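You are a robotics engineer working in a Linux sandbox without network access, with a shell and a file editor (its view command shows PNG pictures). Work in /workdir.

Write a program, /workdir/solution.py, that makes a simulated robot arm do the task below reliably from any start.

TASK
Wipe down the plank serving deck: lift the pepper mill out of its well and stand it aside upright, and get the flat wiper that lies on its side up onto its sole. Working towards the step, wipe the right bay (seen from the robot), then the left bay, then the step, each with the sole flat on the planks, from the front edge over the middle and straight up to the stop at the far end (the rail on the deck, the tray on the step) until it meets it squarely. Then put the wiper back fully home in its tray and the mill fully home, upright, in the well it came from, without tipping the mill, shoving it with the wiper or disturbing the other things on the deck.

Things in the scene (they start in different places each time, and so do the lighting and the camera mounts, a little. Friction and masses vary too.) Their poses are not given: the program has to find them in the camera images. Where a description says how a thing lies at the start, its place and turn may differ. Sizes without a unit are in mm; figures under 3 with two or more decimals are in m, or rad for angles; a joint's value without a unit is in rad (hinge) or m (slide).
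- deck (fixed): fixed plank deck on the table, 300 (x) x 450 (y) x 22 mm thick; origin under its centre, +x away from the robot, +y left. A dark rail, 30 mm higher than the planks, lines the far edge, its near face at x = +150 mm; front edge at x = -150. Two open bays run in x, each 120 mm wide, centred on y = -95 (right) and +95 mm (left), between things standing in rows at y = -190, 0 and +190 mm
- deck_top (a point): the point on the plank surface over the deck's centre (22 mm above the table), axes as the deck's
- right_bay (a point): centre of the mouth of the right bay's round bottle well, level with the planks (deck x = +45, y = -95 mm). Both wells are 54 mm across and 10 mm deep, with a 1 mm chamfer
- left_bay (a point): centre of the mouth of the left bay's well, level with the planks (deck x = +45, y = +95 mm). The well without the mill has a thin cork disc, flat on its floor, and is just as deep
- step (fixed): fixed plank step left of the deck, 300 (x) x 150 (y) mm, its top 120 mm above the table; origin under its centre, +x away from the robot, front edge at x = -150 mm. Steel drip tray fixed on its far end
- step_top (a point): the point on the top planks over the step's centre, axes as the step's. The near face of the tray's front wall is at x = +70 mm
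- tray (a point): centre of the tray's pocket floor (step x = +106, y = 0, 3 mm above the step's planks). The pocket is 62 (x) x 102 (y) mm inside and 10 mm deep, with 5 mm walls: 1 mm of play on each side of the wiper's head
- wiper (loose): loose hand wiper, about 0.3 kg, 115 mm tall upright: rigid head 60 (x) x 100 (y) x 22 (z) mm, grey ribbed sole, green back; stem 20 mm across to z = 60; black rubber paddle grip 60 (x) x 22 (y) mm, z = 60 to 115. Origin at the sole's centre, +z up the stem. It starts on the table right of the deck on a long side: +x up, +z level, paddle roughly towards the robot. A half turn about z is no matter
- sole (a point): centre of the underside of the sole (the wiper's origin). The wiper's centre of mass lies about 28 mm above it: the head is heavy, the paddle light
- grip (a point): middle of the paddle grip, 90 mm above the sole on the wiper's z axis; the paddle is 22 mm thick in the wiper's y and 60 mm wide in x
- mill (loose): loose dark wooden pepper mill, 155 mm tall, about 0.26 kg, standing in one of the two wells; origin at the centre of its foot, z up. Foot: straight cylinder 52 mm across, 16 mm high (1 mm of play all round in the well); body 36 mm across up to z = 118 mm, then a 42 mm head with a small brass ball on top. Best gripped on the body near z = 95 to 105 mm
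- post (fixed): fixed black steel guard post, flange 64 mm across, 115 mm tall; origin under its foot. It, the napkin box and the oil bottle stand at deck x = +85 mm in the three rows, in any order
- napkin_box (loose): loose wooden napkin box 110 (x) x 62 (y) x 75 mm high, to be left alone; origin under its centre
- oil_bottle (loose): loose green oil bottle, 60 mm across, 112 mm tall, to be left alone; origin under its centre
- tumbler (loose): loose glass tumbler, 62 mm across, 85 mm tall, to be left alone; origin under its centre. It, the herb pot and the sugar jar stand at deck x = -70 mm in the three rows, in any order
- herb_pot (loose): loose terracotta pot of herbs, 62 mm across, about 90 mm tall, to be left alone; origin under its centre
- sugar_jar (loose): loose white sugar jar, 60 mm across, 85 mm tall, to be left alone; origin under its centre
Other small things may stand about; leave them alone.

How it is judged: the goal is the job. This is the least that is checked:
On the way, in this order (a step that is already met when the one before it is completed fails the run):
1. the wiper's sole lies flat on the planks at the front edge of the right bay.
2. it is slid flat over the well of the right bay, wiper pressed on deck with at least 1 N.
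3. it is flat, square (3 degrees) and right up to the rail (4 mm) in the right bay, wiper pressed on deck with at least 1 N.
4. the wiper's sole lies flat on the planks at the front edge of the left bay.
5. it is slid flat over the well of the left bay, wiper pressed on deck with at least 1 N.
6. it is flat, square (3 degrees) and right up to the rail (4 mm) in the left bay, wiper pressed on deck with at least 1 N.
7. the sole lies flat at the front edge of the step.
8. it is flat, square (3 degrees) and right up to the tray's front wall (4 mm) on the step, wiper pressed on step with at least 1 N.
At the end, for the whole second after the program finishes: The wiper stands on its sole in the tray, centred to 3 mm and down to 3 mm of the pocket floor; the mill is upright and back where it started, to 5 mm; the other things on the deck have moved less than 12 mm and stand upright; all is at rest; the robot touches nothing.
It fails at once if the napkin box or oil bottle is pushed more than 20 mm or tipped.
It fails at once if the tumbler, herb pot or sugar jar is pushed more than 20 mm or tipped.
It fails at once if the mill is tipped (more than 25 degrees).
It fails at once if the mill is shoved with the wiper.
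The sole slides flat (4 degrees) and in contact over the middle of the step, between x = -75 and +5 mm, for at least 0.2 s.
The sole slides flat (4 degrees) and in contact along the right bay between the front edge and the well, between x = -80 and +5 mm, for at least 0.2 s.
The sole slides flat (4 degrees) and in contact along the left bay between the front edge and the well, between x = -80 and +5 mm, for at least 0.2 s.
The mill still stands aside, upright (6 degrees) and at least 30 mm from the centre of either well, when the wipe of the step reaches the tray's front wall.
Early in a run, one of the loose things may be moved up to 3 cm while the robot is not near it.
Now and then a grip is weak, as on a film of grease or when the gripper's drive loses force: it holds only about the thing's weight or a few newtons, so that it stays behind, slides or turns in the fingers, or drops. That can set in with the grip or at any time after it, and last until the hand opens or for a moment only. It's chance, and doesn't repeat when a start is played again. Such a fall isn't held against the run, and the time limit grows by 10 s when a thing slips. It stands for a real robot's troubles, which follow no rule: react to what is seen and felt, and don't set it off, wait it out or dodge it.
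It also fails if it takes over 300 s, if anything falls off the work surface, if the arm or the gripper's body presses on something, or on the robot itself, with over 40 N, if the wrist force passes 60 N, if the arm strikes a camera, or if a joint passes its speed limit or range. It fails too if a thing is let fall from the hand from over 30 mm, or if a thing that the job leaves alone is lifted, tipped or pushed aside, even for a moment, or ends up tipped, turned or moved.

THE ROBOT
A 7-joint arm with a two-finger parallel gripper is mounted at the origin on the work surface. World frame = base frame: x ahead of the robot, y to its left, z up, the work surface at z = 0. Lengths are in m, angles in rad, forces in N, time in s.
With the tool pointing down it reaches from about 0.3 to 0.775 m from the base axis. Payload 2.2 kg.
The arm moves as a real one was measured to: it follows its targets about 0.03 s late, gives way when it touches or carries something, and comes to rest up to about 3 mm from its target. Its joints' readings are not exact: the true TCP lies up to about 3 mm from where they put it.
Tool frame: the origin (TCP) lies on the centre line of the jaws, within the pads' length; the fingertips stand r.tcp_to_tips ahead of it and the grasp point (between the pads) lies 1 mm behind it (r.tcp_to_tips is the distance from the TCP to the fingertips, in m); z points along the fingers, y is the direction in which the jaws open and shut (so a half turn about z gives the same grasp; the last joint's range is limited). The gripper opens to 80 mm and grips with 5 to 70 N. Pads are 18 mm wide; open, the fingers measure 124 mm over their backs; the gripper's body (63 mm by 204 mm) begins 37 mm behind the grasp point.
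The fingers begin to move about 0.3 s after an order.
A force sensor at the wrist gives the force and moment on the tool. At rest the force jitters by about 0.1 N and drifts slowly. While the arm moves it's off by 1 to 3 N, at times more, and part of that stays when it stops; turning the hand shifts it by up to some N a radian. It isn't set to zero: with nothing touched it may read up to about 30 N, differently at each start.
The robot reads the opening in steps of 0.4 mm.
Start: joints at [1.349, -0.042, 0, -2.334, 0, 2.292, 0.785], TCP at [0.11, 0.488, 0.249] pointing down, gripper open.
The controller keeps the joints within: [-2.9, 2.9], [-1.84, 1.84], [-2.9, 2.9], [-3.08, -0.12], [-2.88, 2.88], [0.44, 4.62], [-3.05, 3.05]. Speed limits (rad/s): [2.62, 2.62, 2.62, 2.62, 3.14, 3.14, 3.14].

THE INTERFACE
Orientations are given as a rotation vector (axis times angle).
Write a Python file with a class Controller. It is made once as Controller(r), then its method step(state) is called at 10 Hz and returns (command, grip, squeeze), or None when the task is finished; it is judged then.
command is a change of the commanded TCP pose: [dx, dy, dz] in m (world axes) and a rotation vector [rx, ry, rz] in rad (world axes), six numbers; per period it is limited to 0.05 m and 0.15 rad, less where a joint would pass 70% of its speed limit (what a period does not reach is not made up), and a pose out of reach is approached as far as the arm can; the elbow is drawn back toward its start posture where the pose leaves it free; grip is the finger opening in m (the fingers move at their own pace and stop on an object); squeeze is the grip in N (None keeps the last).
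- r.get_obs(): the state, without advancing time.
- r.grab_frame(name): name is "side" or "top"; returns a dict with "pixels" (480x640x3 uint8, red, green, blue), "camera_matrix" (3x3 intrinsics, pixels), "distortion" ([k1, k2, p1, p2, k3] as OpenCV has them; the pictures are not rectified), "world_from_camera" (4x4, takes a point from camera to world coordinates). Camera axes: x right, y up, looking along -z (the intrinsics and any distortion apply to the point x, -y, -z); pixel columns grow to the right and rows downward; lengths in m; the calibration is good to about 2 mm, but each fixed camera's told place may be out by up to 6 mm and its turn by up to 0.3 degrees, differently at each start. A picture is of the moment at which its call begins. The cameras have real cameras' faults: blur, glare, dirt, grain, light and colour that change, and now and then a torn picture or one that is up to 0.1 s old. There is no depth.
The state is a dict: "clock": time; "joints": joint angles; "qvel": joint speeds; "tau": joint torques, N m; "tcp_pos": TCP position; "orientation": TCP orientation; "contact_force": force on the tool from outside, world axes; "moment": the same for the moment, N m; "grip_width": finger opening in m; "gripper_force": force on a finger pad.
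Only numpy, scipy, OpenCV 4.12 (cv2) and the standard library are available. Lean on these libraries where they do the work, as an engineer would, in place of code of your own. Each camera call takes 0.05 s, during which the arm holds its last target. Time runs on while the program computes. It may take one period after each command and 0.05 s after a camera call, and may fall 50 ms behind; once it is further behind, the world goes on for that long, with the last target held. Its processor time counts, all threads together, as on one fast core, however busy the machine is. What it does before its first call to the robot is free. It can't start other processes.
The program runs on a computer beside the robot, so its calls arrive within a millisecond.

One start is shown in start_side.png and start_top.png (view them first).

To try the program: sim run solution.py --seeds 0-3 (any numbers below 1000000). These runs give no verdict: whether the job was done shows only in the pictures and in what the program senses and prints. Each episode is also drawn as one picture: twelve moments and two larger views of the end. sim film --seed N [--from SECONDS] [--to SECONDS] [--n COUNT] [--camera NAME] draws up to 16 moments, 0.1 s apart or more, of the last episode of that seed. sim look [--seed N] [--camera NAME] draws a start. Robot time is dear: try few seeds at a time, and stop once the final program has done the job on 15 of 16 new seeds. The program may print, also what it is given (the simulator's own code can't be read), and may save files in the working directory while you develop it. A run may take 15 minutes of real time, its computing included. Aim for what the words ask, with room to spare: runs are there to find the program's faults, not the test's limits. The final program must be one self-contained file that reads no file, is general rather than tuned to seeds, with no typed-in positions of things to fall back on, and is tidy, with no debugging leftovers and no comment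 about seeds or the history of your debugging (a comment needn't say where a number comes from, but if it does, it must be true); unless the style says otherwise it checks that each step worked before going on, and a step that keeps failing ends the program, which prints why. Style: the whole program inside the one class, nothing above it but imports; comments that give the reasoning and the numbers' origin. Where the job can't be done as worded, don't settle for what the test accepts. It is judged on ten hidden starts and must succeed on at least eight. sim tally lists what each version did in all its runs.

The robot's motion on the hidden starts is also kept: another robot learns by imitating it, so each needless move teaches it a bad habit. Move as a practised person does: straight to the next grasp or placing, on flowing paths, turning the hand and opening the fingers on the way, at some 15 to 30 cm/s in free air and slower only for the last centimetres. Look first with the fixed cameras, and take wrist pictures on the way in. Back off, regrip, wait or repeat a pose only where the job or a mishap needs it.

View /workdir/start_side.png

View /workdir/start_top.png

```bash
cd /workdir; ls -la; sim --help; sim run --help; sim look --help; sim film --help; nproc; python3 -c "import cv2, scipy, numpy; print(cv2.__version__, scipy.__version__, numpy.__version__)"; python3 -V
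```

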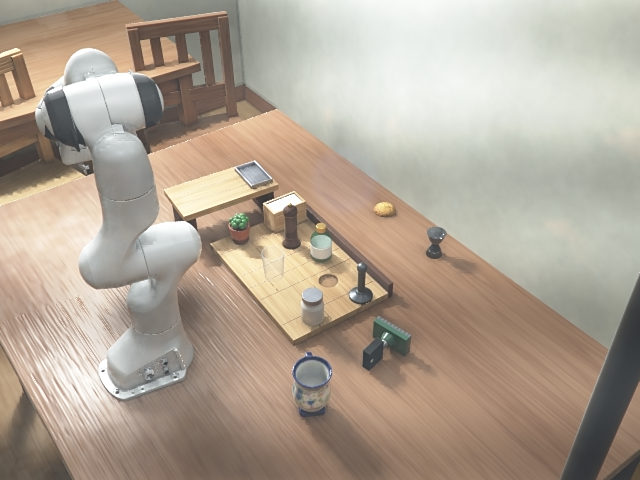

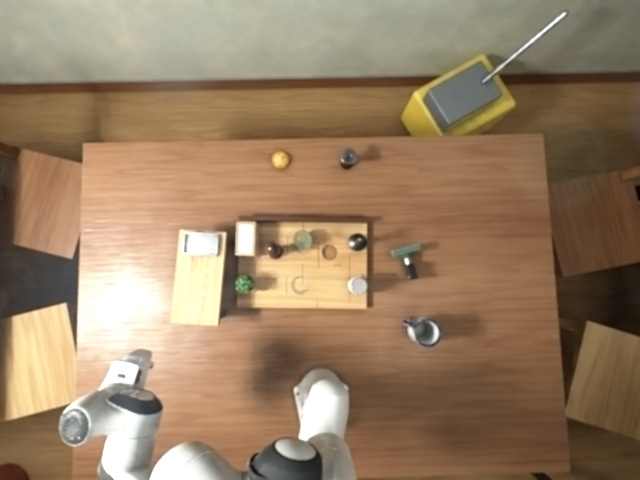

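```text
total 696
drwxr-xr-x  3 agent agent   4096 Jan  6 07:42 .
drwxr-xr-x 23 root  root    4096 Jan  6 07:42 ..
drwxr-xr-x  2 agent agent   4096 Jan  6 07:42 pics
-rw-r--r--  1 agent agent 384140 Jan  1  1970 start_side.png
-rw-r--r--  1 agent agent 312352 Jan  1  1970 start_top.png
usage: sim [-h] {run,look,film,tally} ...

positional arguments:
  {run,look,film,tally}

options:
  -h, --help            show this help message and exit
usage: sim run [-h] [--seeds SEEDS] [--film] program

positional arguments:
  program

options:
  -h, --help     show this help message and exit
  --seeds SEEDS
  --film
usage: sim look [-h] [--seed SEED] [--camera CAMERA]

options:
  -h, --help       show this help message and exit
  --seed SEED
  --camera CAMERA
usage: sim film [-h] [--seed SEED] [--from START] [--to STOP] [--n N]
                [--camera CAMERA]

options:
  -h, --help       show this help message and exit
  --seed SEED
  --from START
  --to STOP
  --n N
  --camera CAMERA
4
4.12.0 1.16.1 2.3.5
Python 3.13.15
```

```bash
cd /workdir; mkdir -p data; cat > grab.py <<'E'
import numpy as np, pickle, os
class Controller:
    def __init__(s,r):
        s.r=r; s.n=0
    def step(s,st):
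        d={'st':st,'tips':s.r.tcp_to_tips,'side':[],'top':[]}
        for i in range(4):
            for c in('side','top'): d[c].append(s.r.grab_frame(c))
        k=len(os.listdir('/workdir/data'))
        import time
        pickle.dump(d,open('/workdir/data/g%d.pkl'%time.time_ns(),'wb'))
        np.set_printoptions(precision=4,suppress=True)
        print(st, s.r.tcp_to_tips, [a for a in dir(s.r) if a[0]!='_'])
        for c in('side','top'): print({k:v for k,v in d[c][0].items() if k!='pixels'})
        return None
E
time sim run grab.py --seeds 0-1; ls data pics; sim tally
```

```text
seed 0: ran (1.7 s)
  peaks (forces smoothed over 0.04 s; joint_speed as a share of its limit): {'wrist_N': 0.03, 'joint_speed': 0.0}
  printed:
    {'clock': 0.0, 'joints': array([ 1.3487, -0.0425,  0.0001, -2.3366,  0.    ,  2.2922,  0.7854]), 'qvel': array([-0.0022, -0.001 , -0.0017, -0.0003,  0.0008,  0.0029,  0.0005]), 'tau': array([  0.0788, -27.1179,   0.0405,  21.7517,   0.4647,   2.5973,
             0.0835]), 'tcp_pos': array([0.1099, 0.4868, 0.2486]), 'orientation': array([ 2.453 ,  1.961 , -0.0023]), 'contact_force': array([ 2.3978,  4.5977, -7.7005]), 'moment': array([ 0.1189, -0.149 , -0.0547]), 'gripper_force': 0.0, 'grip_width': 0.08058} 0.008 ['Unreachable', 'get_obs', 'grab_frame', 'tcp_to_tips']
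    {'camera_matrix': array([[707.3,   0. , 329. ],
           [  0. , 707.3, 248.4],
           [  0. ,   0. ,   1. ]]), 'distortion': array([0.0956, 0.    , 0.    , 0.    , 0.    ]), 'world_from_camera': array([[ 0.8001,  0.3846, -0.4604, -0.3538],
           [-0.5999,  0.5208, -0.6074, -1.167 ],
           [ 0.0062,  0.7621,  0.6474,  1.3095],
           [ 0.    ,  0.    ,  0.    ,  1.    ]])}
    {'camera_matrix': array([[349.6933,   0.    , 320.8467],
           [  0.    , 349.48  , 244.4067],
           [  0.    ,   0.    ,   1.    ]]), 'distortion': array([0., 0., 0., 0., 0.]), 'world_from_camera': array([[-0.0073,  0.9928, -0.1195,  0.3749],
           [-1.    , -0.0071,  0.0028, -0.0259],
           [ 0.0019,  0.1195,  0.9928,  1.2302],
           [ 0.    ,  0.    ,  0.    ,  1.    ]])}
seed 1: ran (1.7 s)
  peaks (forces smoothed over 0.04 s; joint_speed as a share of its limit): {'wrist_N': 0.03, 'joint_speed': 0.0}
  printed:
    {'clock': 0.0, 'joints': array([ 1.3487, -0.0425,  0.0001, -2.3366,  0.    ,  2.2922,  0.7854]), 'qvel': array([-0.0019, -0.0002,  0.0024,  0.0016,  0.0011,  0.0012,  0.0012]), 'tau': array([  0.0799, -27.1098,   0.0444,  21.7613,   0.4719,   2.6004,
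             0.0834]), 'tcp_pos': array([0.1099, 0.4868, 0.2486]), 'orientation': array([ 2.453 ,  1.961 , -0.0023]), 'contact_force': array([ 0.6817, -4.3909, -1.9859]), 'moment': array([-0.0465,  0.0013, -0.0426]), 'gripper_force': 0.0, 'grip_width': 0.08058} 0.008 ['Unreachable', 'get_obs', 'grab_frame', 'tcp_to_tips']
    {'camera_matrix': array([[707.3,   0. , 329. ],
           [  0. , 707.3, 248.4],
           [  0. ,   0. ,   1. ]]), 'distortion': array([0.0956, 0.    , 0.    , 0.    , 0.    ]), 'world_from_camera': array([[ 0.7849,  0.4168, -0.4584, -0.3545],
           [-0.6192,  0.5039, -0.6022, -1.1524],
           [-0.02  ,  0.7565,  0.6536,  1.325 ],
           [ 0.    ,  0.    ,  0.    ,  1.    ]])}
    {'camera_matrix': array([[349.6933,   0.    , 320.8467],
           [  0.    , 349.48  , 244.4067],
           [  0.    ,   0.    ,   1.    ]]), 'distortion': array([0., 0., 0., 0., 0.]), 'world_from_camera': array([[-0.0204,  0.9916, -0.1276,  0.3565],
           [-0.9998, -0.0205,  0.0004, -0.0156],
           [-0.0022,  0.1276,  0.9918,  1.252 ],
           [ 0.    ,  0.    ,  0.    ,  1.    ]])}
2 run
data:
g1799221461203227557.pkl
g1799221461229084055.pkl

pics:
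version 1, grab.py: 2 runs, on seeds 0-1; peak wrist force 0 N, highest fall 0 mm, largest shift of a thing to be left alone 0 mm
The program as it stands hasn't run.

real	0m4.804s
user	0m0.026s
sys	0m0.000s
```

```bash
cd /workdir; sed -i '/print(/d' grab.py; sed -i '/for c in(.side.,.top.): *$/d' grab.py; cat grab.py; sim run grab.py --seeds 2-15 | grep -c ran; i=0; for f in $(ls data/g*.pkl | sort); do mv $f data/s$i.pkl; i=$((i+1)); done; ls -la data pics; sim look --seed 0; sim look --seed 0 --camera foo
```

```text
import numpy as np, pickle, os
class Controller:
    def __init__(s,r):
        s.r=r; s.n=0
    def step(s,st):
        d={'st':st,'tips':s.r.tcp_to_tips,'side':[],'top':[]}
        for i in range(4):
            for c in('side','top'): d[c].append(s.r.grab_frame(c))
        k=len(os.listdir('/workdir/data'))
        import time
        pickle.dump(d,open('/workdir/data/g%d.pkl'%time.time_ns(),'wb'))
        np.set_printoptions(precision=4,suppress=True)
        return None
14
data:
total 115272
drwxr-xr-x 2 agent agent    4096 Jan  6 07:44 .
drwxr-xr-x 4 agent agent    4096 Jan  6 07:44 ..
-rw-r--r-- 1 agent agent 7376815 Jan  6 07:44 s0.pkl
-rw-r--r-- 1 agent agent 7376815 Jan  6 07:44 s1.pkl
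-rw-r--r-- 1 agent agent 7376815 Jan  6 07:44 s10.pkl
-rw-r--r-- 1 agent agent 7376815 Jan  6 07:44 s11.pkl
-rw-r--r-- 1 agent agent 7376815 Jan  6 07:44 s12.pkl
-rw-r--r-- 1 agent agent 7376815 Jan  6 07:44 s13.pkl
-rw-r--r-- 1 agent agent 7376815 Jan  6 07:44 s14.pkl
-rw-r--r-- 1 agent agent 7376815 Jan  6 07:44 s15.pkl
-rw-r--r-- 1 agent agent 7376815 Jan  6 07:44 s2.pkl
-rw-r--r-- 1 agent agent 7376815 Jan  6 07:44 s3.pkl
-rw-r--r-- 1 agent agent 7376815 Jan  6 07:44 s4.pkl
-rw-r--r-- 1 agent agent 7376815 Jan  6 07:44 s5.pkl
-rw-r--r-- 1 agent agent 7376815 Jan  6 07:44 s6.pkl
-rw-r--r-- 1 agent agent 7376815 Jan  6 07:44 s7.pkl
-rw-r--r-- 1 agent agent 7376815 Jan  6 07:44 s8.pkl
-rw-r--r-- 1 agent agent 7376815 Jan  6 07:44 s9.pkl

pics:
total 8
drwxr-xr-x 2 agent agent 4096 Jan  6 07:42 .
drwxr-xr-x 4 agent agent 4096 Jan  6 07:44 ..
picture: /workdir/pics/look_1.png
refused: cameras: side, top
```

```bash
cd /workdir; cat > view.py <<'E'
import pickle,cv2,numpy as np
def load(i): return pickle.load(open(f'data/s{i}.pkl','rb'))
if __name__=='__main__':
  for c in('side','top'):
    ims=[load(i)[c][0]['pixels'][...,::-1] for i in range(16)]
    if c=='top': ims=[cv2.resize(x[100:420,120:540],None,fx=1.15,fy=1.15) for x in ims]
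    else: ims=[x[80:440,80:560] for x in ims]
    cv2.imwrite(f'pics/all_{c}.png',np.vstack([np.hstack(ims[4*j:4*j+4]) for j in range(4)]))
E
python3 view.py
```

View /workdir/pics/all_side.png

View /workdir/pics/all_top.png

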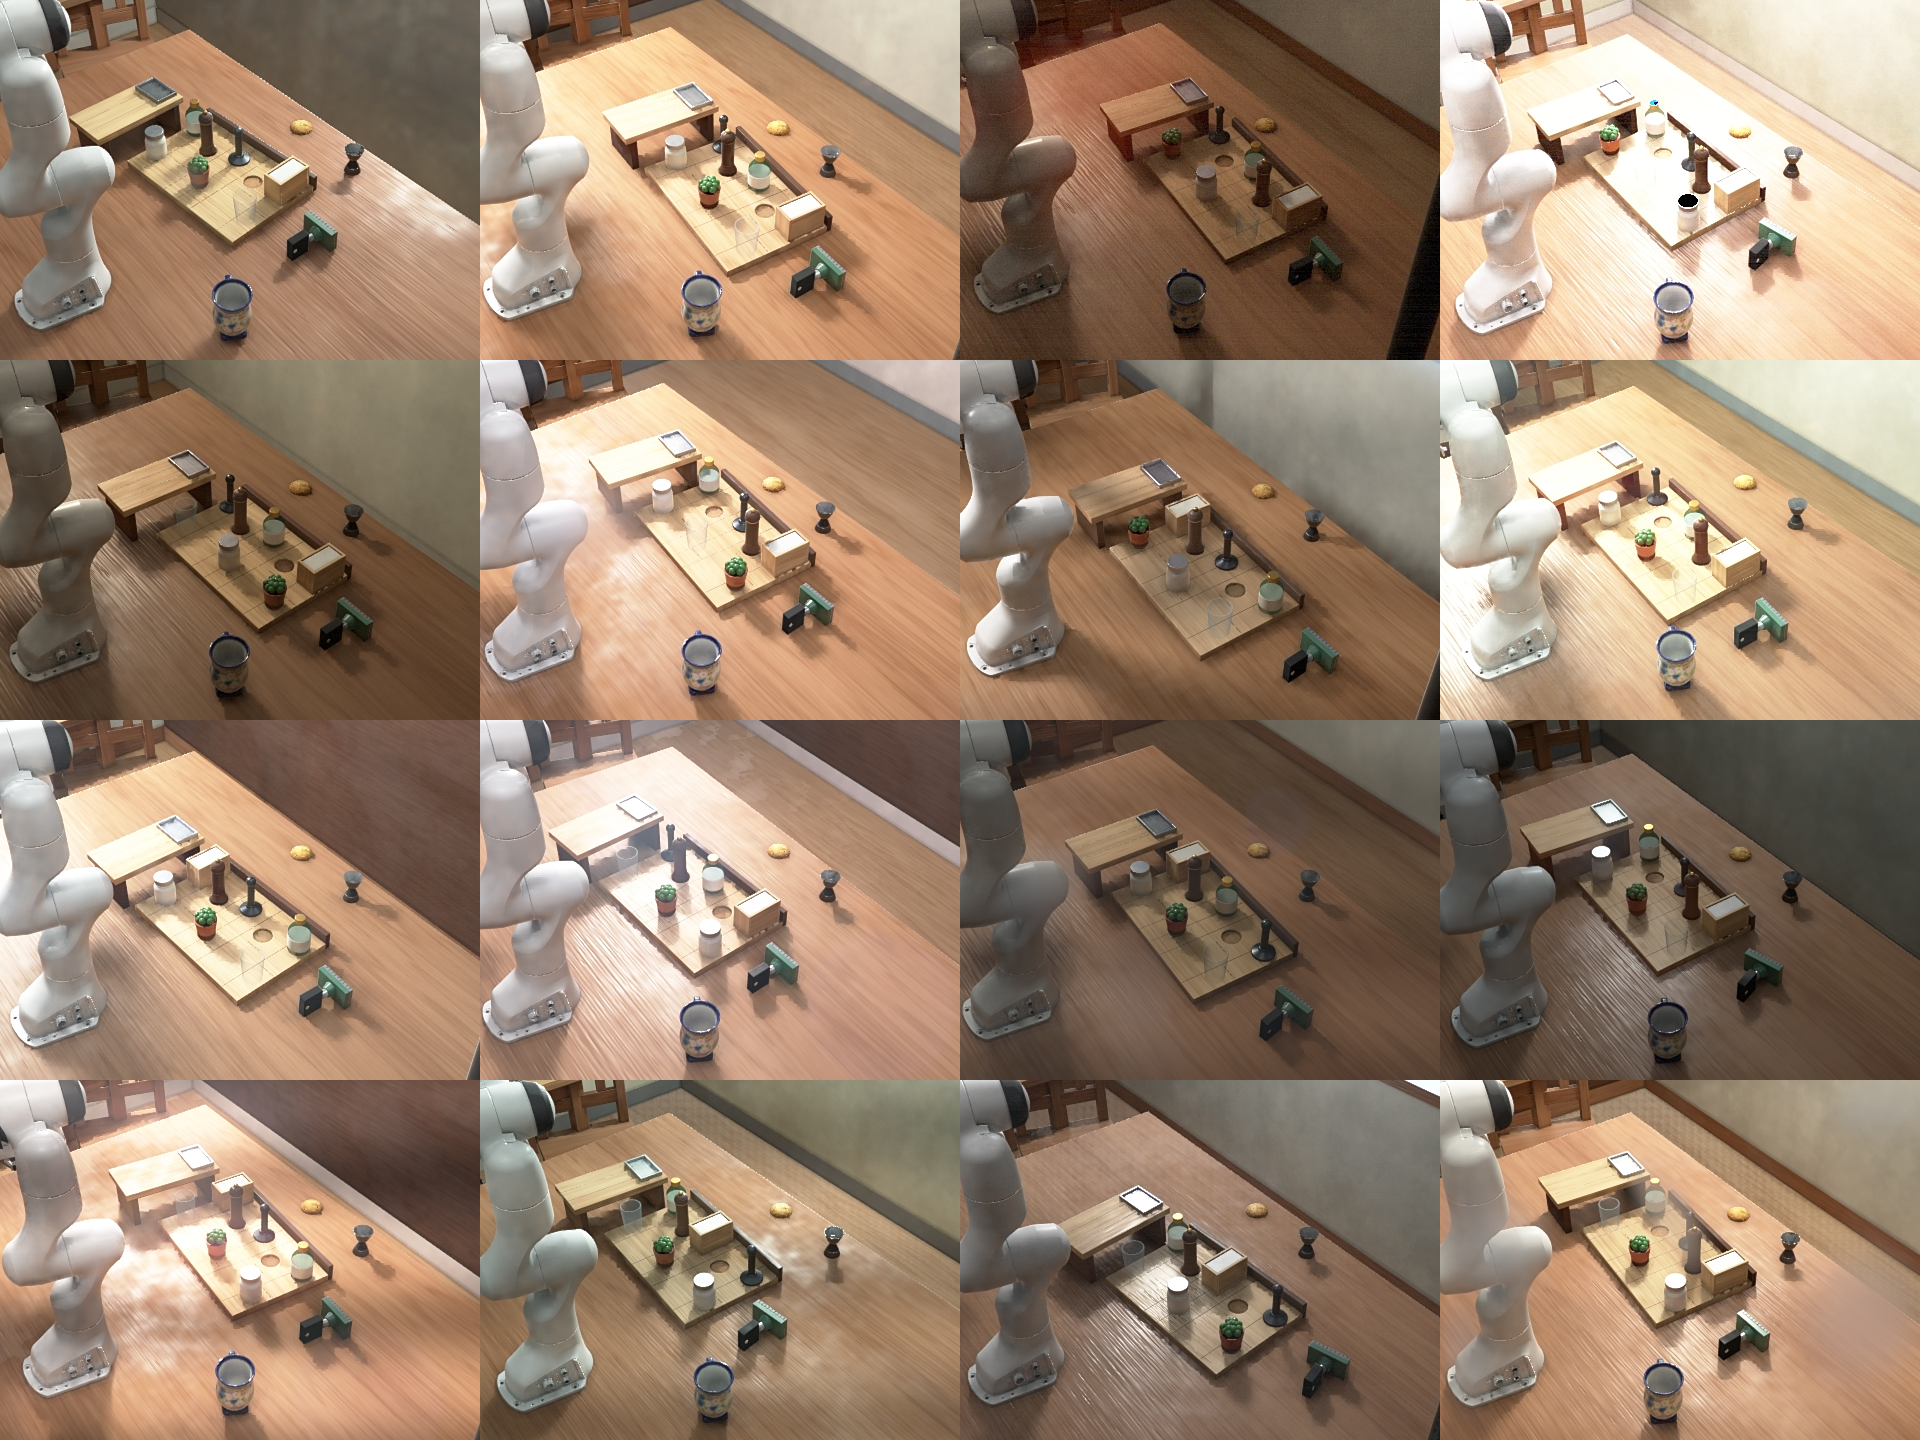

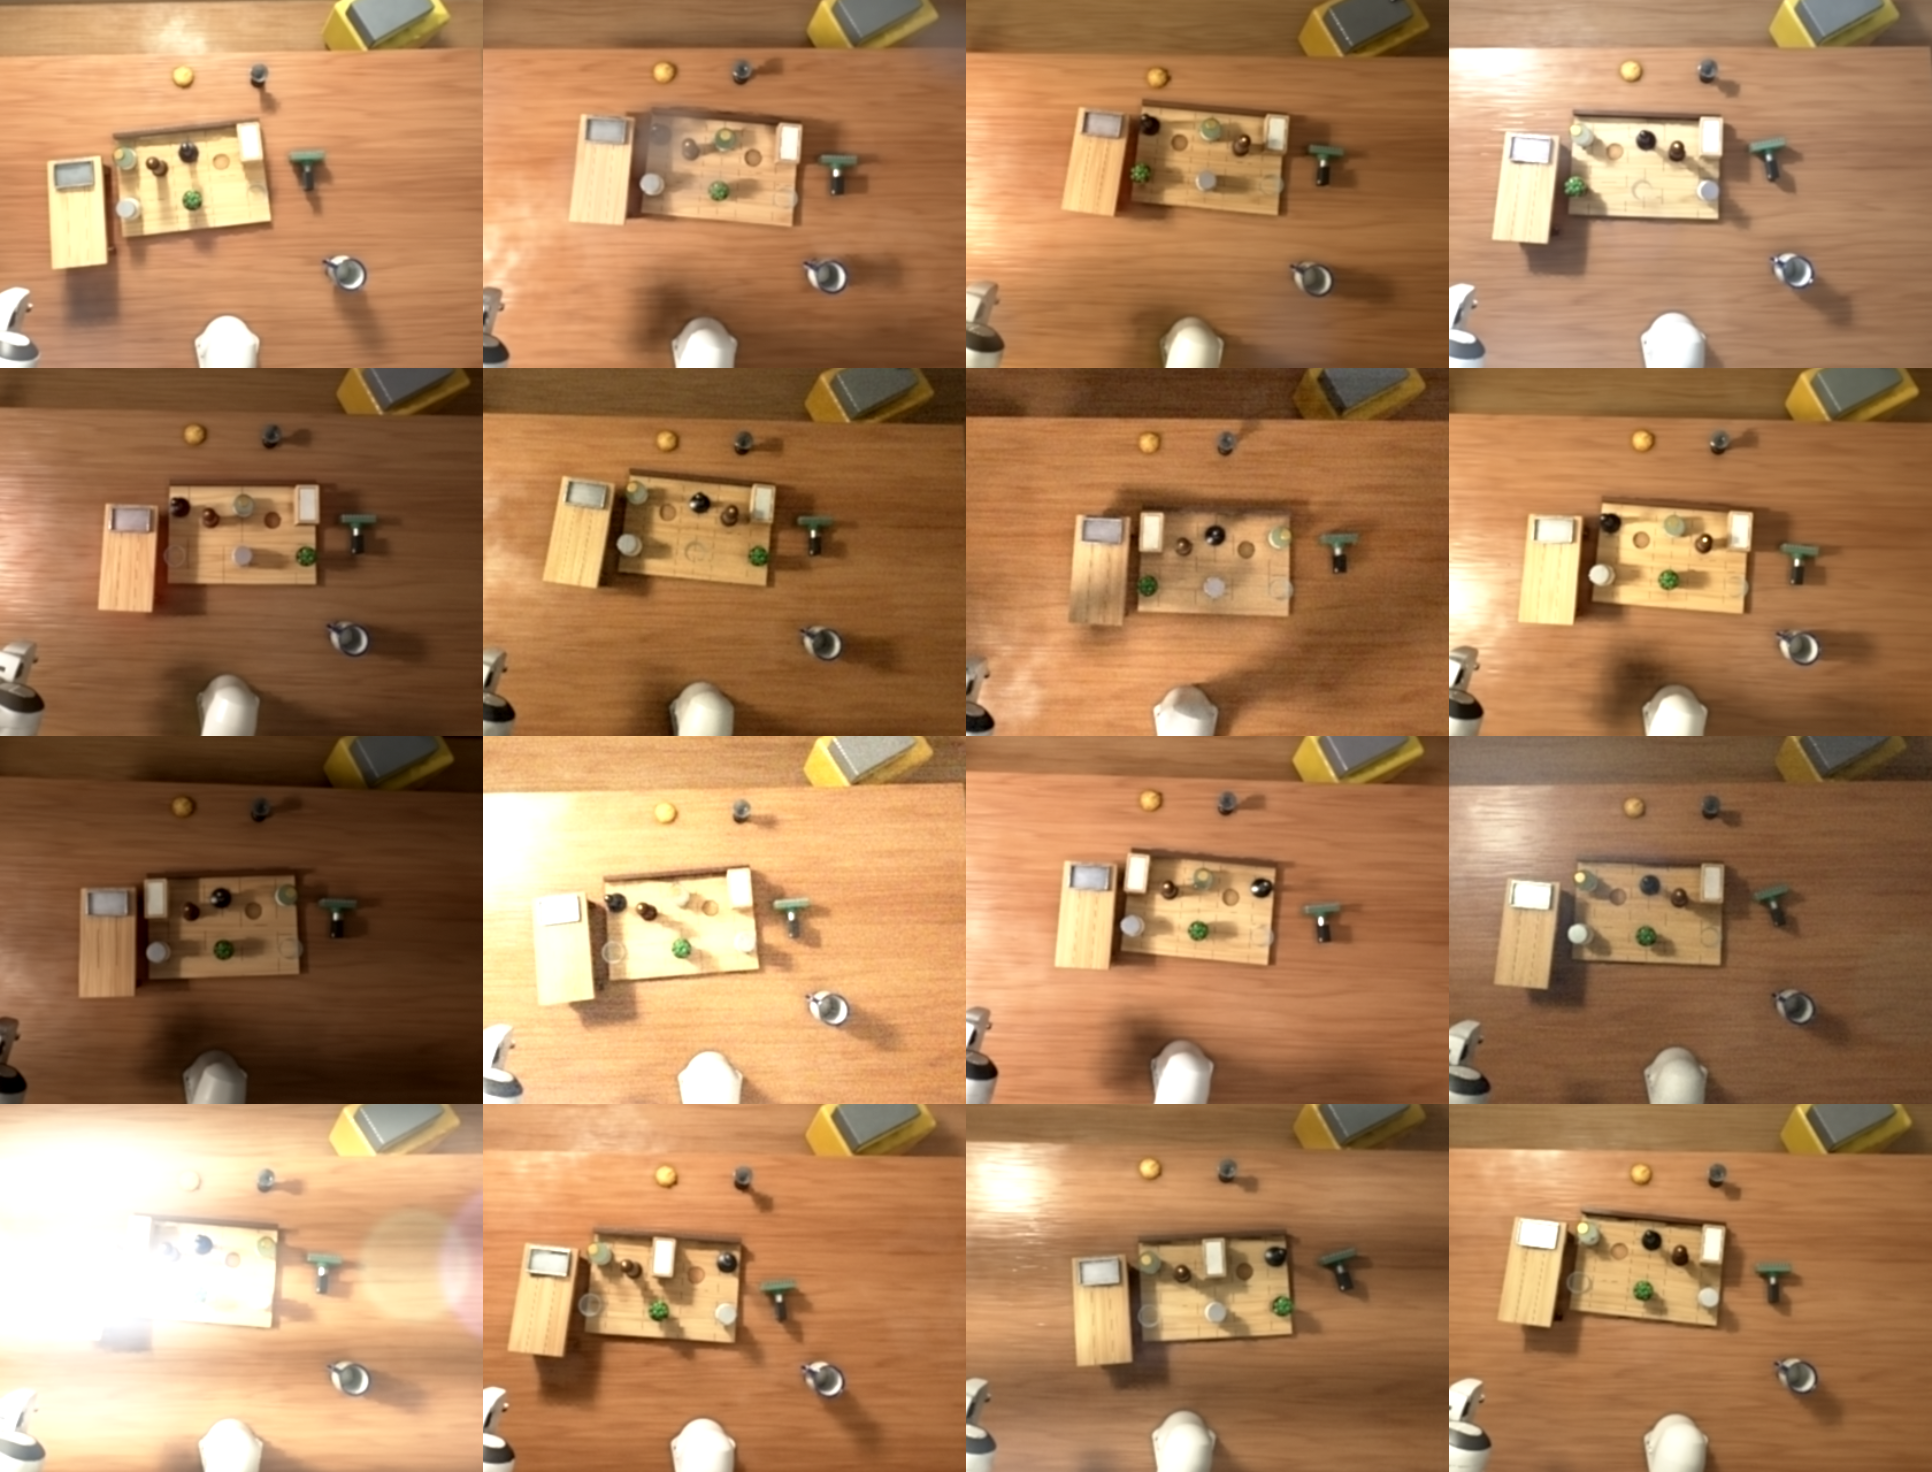

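```bash
cd /workdir; python3 - <<'E'
from view import *
for i in (1,6):
  d=load(i)
  im=np.mean([f['pixels'] for f in d['side']],0).astype(np.uint8)[...,::-1]
  cv2.imwrite(f'pics/z{i}.png',cv2.resize(im[130:420,150:480],None,fx=5,fy=5,interpolation=cv2.INTER_CUBIC))
d=load(1)
im=np.mean([f['pixels'] for f in d['top']],0).astype(np.uint8)[...,::-1]
cv2.imwrite(f'pics/zt.png',cv2.resize(im[170:370,170:470],None,fx=5,fy=5,interpolation=cv2.INTER_CUBIC))
E
```

View /workdir/pics/z6.png

View /workdir/pics/z1.png

View /workdir/pics/zt.png

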